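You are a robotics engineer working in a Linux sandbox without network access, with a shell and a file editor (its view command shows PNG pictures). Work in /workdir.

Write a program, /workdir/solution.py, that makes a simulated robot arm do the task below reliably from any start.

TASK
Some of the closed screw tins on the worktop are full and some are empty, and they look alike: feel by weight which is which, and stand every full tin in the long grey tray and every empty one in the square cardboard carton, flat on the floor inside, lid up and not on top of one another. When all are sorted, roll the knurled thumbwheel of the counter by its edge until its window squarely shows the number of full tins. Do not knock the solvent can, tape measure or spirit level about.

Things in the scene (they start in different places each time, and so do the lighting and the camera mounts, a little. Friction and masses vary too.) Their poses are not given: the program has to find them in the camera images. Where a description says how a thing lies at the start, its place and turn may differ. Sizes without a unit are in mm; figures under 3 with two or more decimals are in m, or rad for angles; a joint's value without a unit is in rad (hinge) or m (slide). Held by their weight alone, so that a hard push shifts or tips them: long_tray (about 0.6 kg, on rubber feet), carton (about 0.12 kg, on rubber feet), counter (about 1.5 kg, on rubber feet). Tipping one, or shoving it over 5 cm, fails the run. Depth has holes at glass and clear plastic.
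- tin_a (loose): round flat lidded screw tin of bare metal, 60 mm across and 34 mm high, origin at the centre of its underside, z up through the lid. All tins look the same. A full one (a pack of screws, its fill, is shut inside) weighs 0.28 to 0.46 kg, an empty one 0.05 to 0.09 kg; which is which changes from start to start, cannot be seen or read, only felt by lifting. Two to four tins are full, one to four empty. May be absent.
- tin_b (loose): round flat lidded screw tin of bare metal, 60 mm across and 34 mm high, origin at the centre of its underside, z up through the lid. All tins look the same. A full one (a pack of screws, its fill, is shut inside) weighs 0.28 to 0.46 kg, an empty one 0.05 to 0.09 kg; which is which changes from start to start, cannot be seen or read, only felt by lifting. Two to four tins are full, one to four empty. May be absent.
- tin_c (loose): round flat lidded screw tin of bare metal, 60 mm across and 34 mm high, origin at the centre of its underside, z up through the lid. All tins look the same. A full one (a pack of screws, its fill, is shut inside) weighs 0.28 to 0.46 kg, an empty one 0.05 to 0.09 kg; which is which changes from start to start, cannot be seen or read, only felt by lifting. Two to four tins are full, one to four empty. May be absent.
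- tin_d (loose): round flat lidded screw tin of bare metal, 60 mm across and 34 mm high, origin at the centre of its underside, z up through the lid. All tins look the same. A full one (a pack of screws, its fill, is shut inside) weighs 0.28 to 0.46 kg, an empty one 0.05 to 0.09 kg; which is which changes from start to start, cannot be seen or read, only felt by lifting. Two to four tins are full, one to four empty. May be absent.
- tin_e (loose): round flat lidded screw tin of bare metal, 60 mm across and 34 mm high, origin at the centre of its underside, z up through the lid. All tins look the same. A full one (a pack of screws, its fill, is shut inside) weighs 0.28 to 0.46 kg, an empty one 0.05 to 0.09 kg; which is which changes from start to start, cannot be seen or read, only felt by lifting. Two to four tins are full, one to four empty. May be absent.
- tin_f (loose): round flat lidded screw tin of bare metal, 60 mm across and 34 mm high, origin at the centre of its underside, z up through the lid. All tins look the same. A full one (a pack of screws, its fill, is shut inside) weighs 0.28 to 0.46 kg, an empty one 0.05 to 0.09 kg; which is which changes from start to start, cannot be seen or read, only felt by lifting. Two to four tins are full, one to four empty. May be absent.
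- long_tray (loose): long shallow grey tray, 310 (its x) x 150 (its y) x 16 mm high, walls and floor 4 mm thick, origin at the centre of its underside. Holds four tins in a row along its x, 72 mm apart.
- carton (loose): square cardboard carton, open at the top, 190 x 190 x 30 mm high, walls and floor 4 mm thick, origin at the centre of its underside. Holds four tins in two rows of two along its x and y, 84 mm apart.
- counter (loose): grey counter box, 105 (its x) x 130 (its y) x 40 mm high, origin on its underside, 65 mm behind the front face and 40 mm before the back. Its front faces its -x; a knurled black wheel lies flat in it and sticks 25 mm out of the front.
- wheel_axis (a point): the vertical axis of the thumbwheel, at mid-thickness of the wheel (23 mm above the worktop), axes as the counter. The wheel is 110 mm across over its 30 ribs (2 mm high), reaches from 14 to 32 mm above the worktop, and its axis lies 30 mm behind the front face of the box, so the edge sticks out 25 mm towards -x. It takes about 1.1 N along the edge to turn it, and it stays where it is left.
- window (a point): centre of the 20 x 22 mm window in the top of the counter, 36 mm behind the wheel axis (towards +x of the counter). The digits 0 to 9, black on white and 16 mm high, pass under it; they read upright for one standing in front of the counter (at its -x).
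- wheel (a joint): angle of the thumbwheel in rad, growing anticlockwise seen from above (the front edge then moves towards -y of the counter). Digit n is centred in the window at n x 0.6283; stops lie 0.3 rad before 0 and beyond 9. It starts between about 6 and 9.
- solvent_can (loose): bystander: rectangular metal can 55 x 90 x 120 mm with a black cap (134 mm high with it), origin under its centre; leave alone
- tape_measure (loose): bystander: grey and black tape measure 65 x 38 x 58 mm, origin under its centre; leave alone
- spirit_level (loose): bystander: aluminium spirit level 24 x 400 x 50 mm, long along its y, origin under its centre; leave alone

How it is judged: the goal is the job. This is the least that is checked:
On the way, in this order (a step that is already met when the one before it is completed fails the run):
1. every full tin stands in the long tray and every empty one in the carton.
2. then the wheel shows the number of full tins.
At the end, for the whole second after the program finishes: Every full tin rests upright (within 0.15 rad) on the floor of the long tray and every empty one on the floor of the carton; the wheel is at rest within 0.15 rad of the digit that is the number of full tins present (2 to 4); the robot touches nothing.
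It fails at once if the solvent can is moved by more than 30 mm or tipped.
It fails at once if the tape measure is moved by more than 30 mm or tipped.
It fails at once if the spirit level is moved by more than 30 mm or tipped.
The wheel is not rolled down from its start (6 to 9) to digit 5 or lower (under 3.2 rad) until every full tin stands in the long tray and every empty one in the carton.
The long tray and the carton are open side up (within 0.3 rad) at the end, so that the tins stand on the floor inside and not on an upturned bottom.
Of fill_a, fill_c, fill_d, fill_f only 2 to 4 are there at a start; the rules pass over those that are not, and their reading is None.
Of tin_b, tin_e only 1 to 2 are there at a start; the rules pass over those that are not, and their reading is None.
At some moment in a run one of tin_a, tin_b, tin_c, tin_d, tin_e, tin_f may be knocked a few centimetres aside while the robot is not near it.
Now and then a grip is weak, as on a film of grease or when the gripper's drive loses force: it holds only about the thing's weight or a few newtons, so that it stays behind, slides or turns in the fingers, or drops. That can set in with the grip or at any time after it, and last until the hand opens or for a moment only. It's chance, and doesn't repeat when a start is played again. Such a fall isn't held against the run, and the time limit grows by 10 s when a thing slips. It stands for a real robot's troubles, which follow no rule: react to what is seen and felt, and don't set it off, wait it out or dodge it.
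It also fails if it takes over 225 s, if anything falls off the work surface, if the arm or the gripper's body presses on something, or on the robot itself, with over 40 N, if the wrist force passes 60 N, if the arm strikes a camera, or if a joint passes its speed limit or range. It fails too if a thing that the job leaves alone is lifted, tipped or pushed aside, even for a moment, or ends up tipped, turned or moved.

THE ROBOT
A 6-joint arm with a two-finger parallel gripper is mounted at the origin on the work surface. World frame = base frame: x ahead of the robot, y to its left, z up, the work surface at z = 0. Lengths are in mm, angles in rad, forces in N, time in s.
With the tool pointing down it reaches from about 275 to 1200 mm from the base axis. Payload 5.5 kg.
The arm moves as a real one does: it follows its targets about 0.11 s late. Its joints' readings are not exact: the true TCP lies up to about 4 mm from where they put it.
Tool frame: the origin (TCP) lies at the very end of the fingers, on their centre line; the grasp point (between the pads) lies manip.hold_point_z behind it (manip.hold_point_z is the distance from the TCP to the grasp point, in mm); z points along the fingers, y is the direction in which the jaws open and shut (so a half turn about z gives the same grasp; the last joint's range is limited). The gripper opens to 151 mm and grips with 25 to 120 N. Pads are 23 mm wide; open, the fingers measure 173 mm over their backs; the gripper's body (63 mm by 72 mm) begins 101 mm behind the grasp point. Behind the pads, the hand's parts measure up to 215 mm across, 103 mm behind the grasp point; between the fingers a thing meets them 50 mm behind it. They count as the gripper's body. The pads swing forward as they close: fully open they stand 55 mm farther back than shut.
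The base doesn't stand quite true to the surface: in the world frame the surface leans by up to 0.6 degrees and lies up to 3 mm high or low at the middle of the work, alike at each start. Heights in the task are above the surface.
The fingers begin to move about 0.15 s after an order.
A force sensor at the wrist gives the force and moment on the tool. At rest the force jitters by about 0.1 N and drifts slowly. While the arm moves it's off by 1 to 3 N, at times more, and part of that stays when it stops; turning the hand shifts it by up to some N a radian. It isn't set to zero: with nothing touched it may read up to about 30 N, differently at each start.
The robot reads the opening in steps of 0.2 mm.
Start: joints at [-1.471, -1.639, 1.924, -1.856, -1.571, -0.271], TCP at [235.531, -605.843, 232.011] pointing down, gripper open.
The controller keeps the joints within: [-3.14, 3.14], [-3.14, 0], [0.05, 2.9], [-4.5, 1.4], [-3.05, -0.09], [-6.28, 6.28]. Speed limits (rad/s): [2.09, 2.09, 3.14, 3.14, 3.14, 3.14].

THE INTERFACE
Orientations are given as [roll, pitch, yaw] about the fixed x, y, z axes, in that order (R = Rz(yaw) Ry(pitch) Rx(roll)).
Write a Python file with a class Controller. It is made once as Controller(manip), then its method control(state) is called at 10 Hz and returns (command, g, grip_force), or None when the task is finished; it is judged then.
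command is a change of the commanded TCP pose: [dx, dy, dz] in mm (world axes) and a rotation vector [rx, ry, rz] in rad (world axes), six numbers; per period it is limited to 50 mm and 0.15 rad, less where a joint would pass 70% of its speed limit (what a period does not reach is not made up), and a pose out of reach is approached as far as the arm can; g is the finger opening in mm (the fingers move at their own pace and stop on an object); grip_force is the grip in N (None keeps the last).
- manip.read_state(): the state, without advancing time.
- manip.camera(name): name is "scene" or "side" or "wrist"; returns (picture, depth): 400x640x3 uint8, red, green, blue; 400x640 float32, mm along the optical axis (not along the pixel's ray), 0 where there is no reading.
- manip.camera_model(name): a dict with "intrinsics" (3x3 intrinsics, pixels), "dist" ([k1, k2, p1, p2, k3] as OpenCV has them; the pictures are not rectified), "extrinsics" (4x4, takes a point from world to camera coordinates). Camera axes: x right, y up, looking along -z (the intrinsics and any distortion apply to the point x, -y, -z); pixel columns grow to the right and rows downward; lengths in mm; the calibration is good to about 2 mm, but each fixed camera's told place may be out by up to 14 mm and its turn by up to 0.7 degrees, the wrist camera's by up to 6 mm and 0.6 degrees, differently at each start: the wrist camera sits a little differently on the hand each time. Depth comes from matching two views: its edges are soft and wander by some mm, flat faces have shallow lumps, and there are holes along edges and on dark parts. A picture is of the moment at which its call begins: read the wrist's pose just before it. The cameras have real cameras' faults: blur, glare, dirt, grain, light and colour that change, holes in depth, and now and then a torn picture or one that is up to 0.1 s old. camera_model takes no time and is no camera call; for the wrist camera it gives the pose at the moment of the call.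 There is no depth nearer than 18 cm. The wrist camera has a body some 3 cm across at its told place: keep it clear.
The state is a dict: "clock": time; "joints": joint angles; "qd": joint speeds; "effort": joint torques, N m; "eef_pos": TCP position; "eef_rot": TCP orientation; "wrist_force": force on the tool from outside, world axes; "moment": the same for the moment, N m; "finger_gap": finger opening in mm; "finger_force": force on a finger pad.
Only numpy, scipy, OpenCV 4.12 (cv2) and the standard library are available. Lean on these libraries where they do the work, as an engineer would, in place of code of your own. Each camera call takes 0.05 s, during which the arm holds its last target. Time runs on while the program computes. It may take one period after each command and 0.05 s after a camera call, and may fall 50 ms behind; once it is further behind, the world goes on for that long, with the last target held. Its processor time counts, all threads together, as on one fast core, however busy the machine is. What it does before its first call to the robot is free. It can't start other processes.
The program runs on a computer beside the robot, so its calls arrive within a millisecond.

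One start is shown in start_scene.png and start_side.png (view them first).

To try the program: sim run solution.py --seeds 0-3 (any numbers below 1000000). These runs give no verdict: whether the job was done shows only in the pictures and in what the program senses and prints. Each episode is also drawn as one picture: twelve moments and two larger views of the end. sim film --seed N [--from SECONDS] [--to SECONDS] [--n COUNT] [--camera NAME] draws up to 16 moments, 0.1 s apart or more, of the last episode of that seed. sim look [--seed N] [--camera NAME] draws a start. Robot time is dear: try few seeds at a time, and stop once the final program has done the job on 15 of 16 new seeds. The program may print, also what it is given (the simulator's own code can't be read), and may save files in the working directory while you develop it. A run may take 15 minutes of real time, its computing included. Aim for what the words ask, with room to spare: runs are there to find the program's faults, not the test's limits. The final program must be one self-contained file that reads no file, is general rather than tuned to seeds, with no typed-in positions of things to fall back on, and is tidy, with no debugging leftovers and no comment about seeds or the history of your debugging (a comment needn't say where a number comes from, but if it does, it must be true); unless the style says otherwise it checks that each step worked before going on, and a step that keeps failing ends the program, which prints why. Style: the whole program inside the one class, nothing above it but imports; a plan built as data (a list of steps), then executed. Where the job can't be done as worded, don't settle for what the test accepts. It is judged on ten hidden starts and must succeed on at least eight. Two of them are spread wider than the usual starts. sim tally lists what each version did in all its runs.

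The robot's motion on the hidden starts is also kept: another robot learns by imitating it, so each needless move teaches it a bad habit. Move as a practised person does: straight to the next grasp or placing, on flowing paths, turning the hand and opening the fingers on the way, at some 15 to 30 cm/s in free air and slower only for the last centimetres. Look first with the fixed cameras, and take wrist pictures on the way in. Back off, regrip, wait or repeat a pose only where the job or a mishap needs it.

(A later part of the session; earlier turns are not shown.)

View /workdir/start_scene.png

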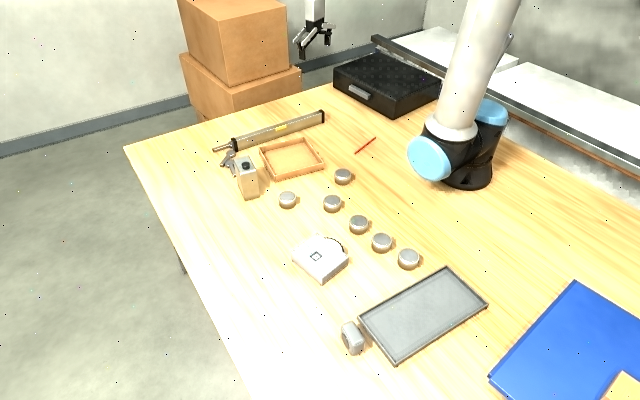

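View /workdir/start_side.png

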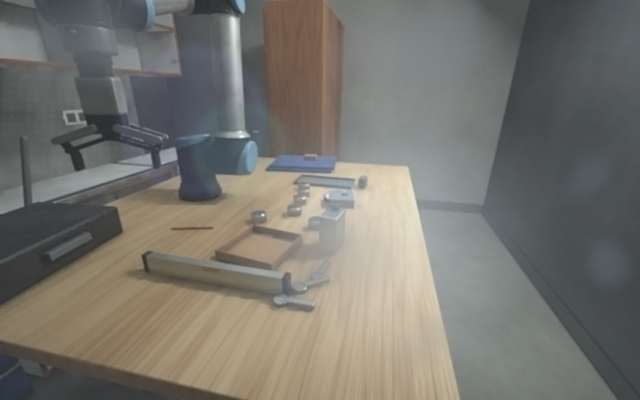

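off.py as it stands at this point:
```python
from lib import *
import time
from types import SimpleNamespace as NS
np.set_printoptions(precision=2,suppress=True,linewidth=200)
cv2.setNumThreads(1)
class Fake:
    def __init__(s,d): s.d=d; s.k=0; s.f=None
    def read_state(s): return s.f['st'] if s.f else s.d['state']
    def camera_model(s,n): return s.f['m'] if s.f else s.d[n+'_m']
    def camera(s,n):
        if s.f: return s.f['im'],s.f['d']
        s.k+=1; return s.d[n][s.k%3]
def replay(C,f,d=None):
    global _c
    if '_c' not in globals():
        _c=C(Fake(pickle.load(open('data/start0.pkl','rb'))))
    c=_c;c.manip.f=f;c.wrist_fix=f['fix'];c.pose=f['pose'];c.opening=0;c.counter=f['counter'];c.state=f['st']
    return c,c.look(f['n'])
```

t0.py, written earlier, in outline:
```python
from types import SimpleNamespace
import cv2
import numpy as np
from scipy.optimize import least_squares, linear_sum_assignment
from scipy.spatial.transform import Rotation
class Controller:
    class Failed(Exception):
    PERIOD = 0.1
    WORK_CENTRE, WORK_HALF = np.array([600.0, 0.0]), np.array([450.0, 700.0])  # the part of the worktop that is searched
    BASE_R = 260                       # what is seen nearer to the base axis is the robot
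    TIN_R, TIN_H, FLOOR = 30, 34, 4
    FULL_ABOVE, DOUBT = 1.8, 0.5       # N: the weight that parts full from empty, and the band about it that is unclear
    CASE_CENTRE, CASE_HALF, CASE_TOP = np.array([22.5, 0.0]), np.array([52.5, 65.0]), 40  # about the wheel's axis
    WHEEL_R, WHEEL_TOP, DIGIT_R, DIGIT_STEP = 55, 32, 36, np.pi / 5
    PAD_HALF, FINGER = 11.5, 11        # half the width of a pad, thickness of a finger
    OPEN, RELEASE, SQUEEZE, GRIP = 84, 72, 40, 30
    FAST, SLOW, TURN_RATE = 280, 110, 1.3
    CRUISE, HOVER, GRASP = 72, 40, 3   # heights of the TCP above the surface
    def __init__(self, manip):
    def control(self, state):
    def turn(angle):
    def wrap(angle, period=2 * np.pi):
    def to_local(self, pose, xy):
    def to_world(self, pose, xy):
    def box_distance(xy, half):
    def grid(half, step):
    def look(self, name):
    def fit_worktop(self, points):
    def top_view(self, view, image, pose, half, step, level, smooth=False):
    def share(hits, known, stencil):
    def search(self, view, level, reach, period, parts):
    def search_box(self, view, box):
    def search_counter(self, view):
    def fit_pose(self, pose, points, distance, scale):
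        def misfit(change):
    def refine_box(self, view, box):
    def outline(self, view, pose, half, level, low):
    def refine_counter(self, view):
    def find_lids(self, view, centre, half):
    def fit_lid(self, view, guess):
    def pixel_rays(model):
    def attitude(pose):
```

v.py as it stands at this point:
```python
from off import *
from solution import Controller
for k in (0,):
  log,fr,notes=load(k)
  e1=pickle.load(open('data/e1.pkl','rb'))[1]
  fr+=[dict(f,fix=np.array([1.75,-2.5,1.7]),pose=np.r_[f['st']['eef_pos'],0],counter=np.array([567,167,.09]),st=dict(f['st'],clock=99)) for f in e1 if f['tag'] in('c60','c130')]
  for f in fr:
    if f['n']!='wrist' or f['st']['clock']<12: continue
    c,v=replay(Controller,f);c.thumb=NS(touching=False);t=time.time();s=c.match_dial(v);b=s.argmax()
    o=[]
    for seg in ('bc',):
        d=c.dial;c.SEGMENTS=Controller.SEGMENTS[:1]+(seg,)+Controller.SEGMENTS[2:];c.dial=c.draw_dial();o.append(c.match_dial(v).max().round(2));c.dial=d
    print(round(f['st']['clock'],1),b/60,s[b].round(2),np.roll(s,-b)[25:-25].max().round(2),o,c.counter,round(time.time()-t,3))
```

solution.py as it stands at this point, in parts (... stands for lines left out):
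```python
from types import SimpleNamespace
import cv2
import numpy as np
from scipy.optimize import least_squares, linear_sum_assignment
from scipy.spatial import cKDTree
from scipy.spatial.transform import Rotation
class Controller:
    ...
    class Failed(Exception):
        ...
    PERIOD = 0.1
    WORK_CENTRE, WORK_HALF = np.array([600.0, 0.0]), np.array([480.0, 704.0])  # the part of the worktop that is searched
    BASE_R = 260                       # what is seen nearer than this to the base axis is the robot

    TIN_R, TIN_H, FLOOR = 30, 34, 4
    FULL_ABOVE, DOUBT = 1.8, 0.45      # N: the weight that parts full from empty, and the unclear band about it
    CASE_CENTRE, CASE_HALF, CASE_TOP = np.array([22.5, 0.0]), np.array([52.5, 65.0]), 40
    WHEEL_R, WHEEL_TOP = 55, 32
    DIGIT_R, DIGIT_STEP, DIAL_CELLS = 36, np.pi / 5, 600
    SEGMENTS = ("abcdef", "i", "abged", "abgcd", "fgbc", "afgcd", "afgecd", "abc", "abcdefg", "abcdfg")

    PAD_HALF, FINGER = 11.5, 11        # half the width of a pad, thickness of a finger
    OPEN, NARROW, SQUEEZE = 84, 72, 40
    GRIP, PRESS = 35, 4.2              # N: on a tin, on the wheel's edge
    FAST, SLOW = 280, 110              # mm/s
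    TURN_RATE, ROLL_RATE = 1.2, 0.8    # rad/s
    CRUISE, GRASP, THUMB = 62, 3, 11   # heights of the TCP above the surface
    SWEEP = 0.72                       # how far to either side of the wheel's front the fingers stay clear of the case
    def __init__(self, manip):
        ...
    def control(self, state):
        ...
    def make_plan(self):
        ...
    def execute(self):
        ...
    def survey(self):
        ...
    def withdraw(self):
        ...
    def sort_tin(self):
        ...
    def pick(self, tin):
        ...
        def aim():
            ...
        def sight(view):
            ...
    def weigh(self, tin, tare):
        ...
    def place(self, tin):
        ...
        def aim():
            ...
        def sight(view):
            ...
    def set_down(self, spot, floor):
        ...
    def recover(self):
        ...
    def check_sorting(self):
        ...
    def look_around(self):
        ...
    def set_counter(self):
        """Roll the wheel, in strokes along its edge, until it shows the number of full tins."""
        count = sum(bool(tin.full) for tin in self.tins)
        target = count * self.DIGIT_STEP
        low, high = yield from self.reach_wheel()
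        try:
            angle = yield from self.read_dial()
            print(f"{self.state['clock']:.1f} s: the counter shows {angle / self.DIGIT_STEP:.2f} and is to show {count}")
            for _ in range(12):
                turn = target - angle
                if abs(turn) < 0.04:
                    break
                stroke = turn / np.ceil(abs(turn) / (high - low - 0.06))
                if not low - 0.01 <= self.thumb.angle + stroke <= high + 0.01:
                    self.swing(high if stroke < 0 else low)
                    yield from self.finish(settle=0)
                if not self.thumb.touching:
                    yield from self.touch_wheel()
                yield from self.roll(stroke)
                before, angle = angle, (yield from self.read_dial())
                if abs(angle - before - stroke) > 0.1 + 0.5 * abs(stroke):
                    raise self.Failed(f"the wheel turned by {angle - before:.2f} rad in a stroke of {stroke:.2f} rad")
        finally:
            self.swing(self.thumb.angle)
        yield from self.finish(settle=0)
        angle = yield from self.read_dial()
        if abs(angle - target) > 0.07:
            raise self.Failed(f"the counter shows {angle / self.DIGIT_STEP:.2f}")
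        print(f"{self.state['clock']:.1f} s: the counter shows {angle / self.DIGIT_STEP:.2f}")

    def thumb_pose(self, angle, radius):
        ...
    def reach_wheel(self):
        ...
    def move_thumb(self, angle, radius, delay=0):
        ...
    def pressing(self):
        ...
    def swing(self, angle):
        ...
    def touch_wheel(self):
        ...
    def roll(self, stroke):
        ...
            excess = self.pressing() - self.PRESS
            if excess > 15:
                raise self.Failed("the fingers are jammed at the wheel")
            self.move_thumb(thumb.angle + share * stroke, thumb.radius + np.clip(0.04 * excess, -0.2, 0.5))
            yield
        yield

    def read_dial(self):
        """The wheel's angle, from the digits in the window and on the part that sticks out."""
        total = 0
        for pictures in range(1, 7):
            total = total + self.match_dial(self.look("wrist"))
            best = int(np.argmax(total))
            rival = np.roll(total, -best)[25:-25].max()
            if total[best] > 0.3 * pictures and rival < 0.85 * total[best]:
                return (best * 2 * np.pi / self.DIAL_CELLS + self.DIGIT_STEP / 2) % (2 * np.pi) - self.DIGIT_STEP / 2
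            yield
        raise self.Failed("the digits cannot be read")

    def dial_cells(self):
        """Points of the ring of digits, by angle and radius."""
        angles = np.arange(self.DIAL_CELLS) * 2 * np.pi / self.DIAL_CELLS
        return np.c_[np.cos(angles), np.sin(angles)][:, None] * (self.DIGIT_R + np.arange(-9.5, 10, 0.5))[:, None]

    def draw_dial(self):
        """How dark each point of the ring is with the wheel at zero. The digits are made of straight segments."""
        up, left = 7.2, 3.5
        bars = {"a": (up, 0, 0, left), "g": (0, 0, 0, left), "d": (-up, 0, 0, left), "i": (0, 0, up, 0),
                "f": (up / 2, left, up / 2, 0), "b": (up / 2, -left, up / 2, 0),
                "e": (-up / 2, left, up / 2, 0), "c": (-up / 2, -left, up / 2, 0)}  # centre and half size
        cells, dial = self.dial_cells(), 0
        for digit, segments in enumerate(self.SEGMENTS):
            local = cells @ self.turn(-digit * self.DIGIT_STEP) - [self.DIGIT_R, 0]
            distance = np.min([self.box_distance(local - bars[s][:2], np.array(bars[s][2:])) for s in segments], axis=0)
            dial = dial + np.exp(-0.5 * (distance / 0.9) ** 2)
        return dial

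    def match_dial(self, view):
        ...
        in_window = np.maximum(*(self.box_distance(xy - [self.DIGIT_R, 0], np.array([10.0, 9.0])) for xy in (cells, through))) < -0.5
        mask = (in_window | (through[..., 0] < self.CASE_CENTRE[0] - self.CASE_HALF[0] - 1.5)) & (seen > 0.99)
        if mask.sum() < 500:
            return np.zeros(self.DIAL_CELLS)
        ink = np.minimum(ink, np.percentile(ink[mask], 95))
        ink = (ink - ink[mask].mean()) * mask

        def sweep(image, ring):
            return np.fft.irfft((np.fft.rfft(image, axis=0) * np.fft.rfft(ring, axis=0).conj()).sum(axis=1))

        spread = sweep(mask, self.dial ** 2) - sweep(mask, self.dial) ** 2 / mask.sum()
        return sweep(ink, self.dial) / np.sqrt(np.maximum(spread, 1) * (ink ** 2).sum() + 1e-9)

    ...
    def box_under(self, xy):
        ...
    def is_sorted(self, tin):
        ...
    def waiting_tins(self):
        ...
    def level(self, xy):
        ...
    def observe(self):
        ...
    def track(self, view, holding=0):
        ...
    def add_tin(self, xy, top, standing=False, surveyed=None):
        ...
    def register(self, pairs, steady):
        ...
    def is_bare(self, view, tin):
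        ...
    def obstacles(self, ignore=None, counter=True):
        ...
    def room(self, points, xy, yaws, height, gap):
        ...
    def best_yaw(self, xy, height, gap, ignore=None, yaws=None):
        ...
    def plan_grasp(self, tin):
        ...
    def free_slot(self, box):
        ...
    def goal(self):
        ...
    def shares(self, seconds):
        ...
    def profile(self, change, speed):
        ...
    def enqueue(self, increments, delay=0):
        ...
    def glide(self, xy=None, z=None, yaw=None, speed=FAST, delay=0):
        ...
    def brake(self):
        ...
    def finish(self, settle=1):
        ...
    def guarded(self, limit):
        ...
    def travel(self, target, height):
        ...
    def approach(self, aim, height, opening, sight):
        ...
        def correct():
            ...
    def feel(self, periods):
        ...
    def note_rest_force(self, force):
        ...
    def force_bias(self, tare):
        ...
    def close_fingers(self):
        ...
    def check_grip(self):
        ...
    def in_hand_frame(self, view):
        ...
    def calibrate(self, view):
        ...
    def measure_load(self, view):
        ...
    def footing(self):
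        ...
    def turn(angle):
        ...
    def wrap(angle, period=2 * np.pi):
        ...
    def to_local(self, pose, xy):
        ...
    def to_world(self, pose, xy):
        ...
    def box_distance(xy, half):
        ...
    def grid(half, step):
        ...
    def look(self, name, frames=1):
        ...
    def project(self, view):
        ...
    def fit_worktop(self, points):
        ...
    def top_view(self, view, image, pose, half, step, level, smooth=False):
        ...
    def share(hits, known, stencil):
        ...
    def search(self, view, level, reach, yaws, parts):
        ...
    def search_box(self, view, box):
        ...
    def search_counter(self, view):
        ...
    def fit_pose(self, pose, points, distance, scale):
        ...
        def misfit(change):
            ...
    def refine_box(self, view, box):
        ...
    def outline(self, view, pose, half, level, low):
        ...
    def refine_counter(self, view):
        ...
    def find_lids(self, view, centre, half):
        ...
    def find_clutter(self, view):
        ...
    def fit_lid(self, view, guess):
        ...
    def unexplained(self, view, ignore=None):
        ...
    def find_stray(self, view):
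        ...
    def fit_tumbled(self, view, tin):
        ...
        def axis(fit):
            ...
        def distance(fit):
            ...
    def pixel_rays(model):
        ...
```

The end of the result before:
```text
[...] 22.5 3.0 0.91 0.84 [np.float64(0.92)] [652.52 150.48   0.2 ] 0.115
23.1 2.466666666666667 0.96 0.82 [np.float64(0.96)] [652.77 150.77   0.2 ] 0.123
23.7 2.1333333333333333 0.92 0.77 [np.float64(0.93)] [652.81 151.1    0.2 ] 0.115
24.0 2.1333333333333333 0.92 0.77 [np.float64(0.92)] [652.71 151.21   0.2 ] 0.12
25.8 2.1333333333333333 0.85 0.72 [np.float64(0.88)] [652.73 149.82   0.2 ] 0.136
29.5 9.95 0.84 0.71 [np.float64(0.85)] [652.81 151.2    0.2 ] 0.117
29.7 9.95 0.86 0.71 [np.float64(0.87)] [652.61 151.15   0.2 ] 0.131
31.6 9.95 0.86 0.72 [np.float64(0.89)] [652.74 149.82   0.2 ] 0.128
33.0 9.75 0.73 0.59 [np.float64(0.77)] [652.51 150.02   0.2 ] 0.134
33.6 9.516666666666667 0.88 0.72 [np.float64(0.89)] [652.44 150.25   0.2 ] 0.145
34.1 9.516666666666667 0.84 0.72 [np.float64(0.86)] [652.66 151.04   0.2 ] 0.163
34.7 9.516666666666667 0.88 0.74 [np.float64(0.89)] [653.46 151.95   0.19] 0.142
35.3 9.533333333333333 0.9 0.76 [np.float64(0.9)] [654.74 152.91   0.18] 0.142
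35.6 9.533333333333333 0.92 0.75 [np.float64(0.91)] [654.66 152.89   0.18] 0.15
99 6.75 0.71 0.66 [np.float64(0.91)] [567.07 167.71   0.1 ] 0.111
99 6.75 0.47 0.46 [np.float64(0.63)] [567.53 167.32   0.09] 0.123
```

```bash
cd /workdir; python3 - <<'E'
s=open('solution.py').read()
s=s.replace('"abcdef", "i",','"abcdef", "bc",').replace(', "i": (0, 0, up, 0)','')
open('solution.py','w').write(s)
open('t0.py','w').write(s.replace("        def sweep(image, ring):","        self.dbg=(ink,mask)\n        def sweep(image, ring):"))
E
cat > v.py <<'E'
from off import *
from t0 import Controller
out=[]
for k in (0,):
  log,fr,notes=load(k)
  e1=pickle.load(open('data/e1.pkl','rb'))[1]
  fr+=[dict(f,fix=np.array([1.75,-2.5,1.7]),pose=np.r_[f['st']['eef_pos'],0],counter=np.array([567,167,.09]),st=dict(f['st'],clock=99)) for f in e1 if f['tag'] in('c60','c130')]
  for f in fr:
    if f['n']!='wrist' or f['st']['clock']<12: continue
    c,v=replay(Controller,f);c.thumb=NS(touching=False);t=time.time();s=c.match_dial(v);b=s.argmax()
    r=np.roll(s,-b)[25:-25]
    print(round(f['st']['clock'],1),round(b/60,2),s[b].round(2),r.max().round(2),(r.argmax()+25)/60)
    ink,m=c.dbg;im=np.dstack([m*60,np.roll(c.dial,b,0)*200*m,np.clip(ink/ink.max(),0,1)*255]).astype(np.uint8)
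    im=np.roll(im,60,0);out.append(cv2.resize(np.vstack([im[20:100],im[270:450]]).transpose(1,0,2)[::-1,::-1],None,fx=2.5,fy=3.3))
cv2.imwrite('pics/h.png',np.vstack([np.hstack(out[i:i+2]) for i in range(0,24,2)]))
E
python3 v.py
```

View /workdir/pics/h.png

```text
12.4 6.48 0.94 0.72 7.0
13.1 6.47 0.93 0.72 7.0
14.3 6.5 0.92 0.7 6.0
17.9 4.32 0.89 0.87 9.0
18.1 4.32 0.89 0.88 9.0
20.0 4.3 0.86 0.82 9.0
21.4 4.13 0.89 0.78 9.0
22.0 3.55 0.9 0.81 1.0
22.5 3.0 0.91 0.84 6.0
23.1 2.47 0.96 0.82 6.0
23.7 2.13 0.92 0.77 6.0
24.0 2.13 0.92 0.77 6.0
25.8 2.13 0.85 0.72 1.0
29.5 9.95 0.84 0.71 7.983333333333333
29.7 9.95 0.86 0.71 8.0
31.6 9.95 0.86 0.72 3.0
33.0 9.75 0.73 0.59 8.0
33.6 9.52 0.88 0.72 5.0
34.1 9.52 0.84 0.69 4.0
34.7 9.52 0.88 0.71 4.0
35.3 9.53 0.9 0.75 4.0
35.6 9.53 0.92 0.75 5.0
99 6.75 0.9 0.66 6.0
99 6.75 0.64 0.46 8.0
```

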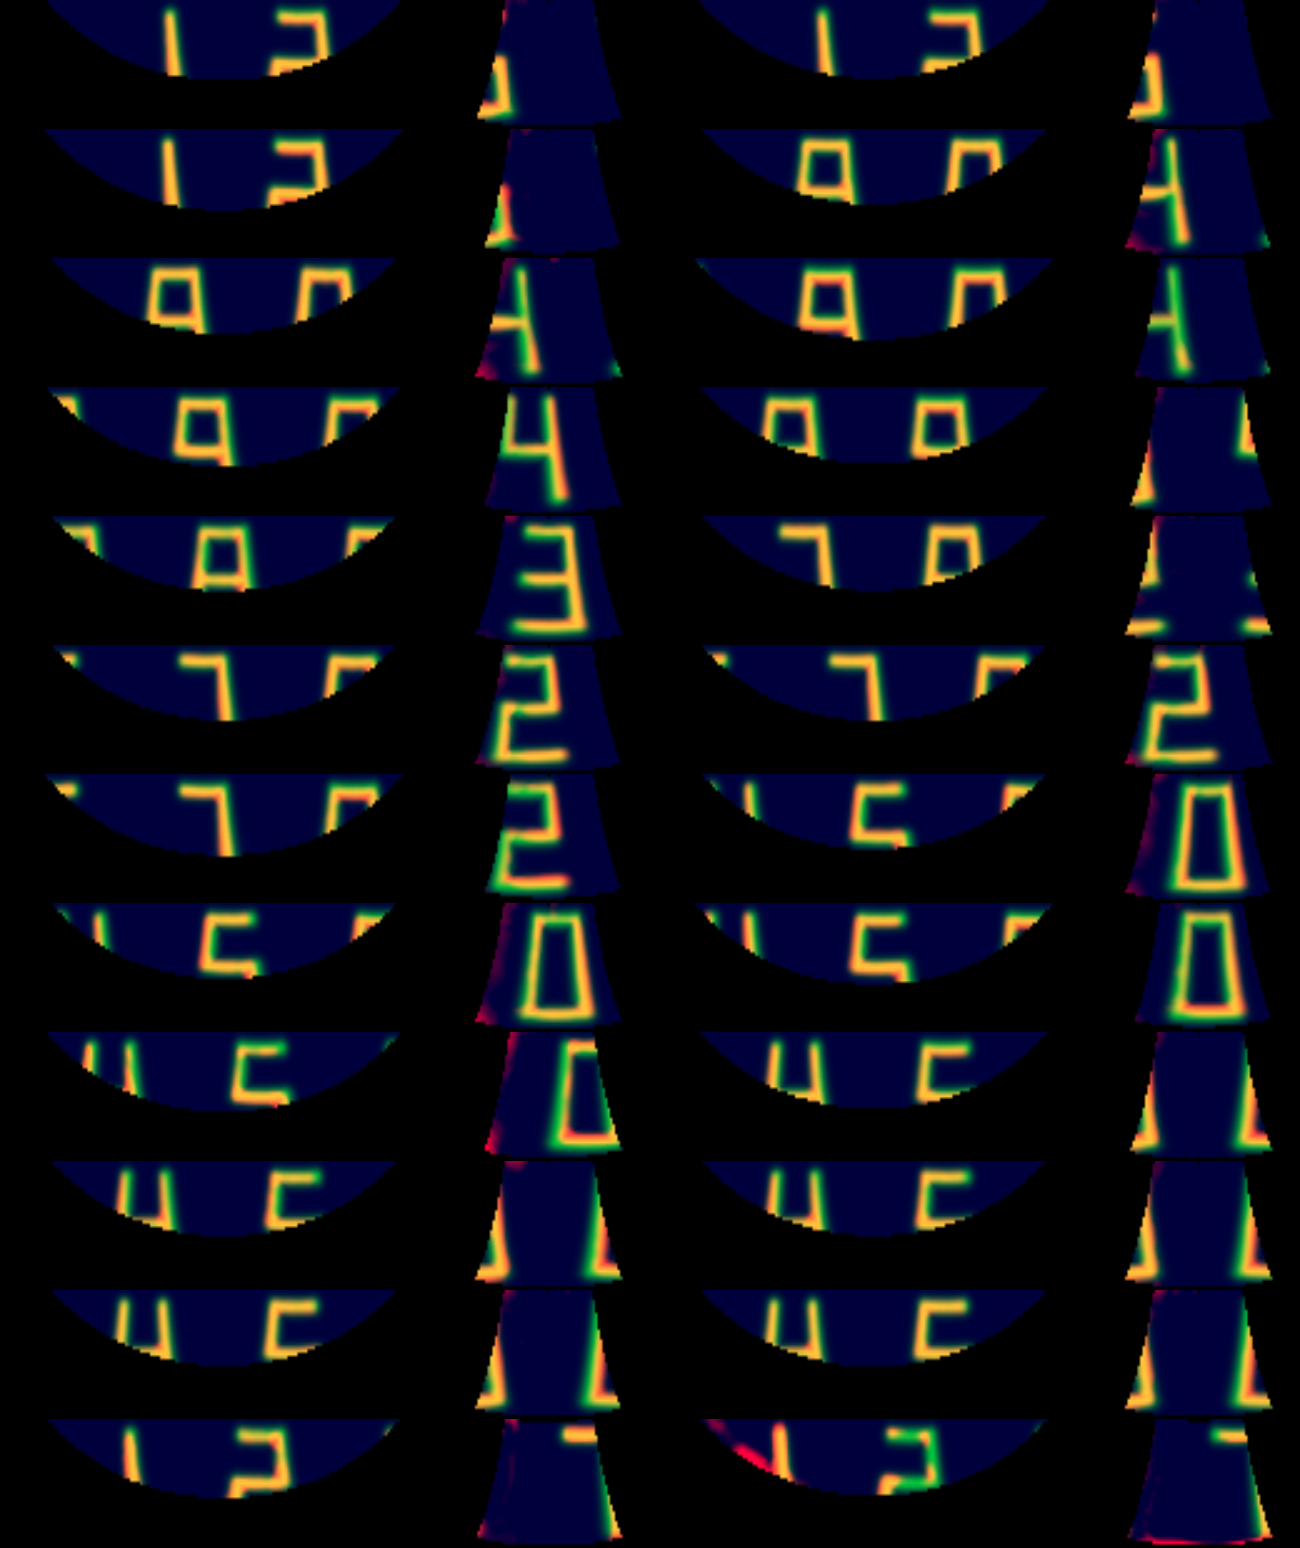

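```bash
cd /workdir; python3 - <<'E'
s=open('solution.py').read()
a=s.index('    def read_dial');b=s.index('    def dial_cells')
s=s[:a]+'''    def read_dial(self, expected=None):
        """The wheel's angle, from the digits in the window and on the part that sticks out.

        Half-hidden digits can look alike; an `expected` angle settles a near tie.
        """
        angles = self.wrap(np.arange(self.DIAL_CELLS) * 2 * np.pi / self.DIAL_CELLS - 4.5 * self.DIGIT_STEP) + 4.5 * self.DIGIT_STEP
        favour = 0 if expected is None else 0.06 * (np.abs(self.wrap(angles - expected)) < 0.2)
        matches = []
        for _ in range(5):
            matches.append(self.match_dial(self.look("wrist")))
            score = np.mean(matches, axis=0) + favour
            best = int(np.argmax(score))
            if score[best] > 0.6 and score[best] > np.roll(score, -best)[25:-25].max() + 0.04:
                break
            yield
        if score[best] < 0.4:
            raise self.Failed("the digits cannot be read")
        return angles[best]

'''+s[b:]
s=s.replace("before, angle = angle, (yield from self.read_dial())","before, angle = angle, (yield from self.read_dial(expected=angle + stroke))")
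open('solution.py','w').write(s)
E
python3 mkdev.py; sim run dev.py --seeds 0
```

```text
seed 0: stopped at 0.10 s: the program stopped with an error, or used up its computing time (0.1 s, 0.1 s of it while the program computed)
  peaks (forces smoothed over 0.04 s; joint_speed as a share of its limit): {'wrist_N': 0.05, 'joint_speed': 0.0}
  printed:
    Traceback (most recent call last):
      File "/workdir/dev.py", line 1078, in control
        s.log.append(dict(st,cmd=s.pose.copy(),g=s.opening,load=getattr(s,'load',np.zeros(2)).copy()))
                                                                ^^^^^^^^^^^^^^^^^^^^^^^^^^^^^^^^^^
    AttributeError: 'NoneType' object has no attribute 'copy'
1 run
```

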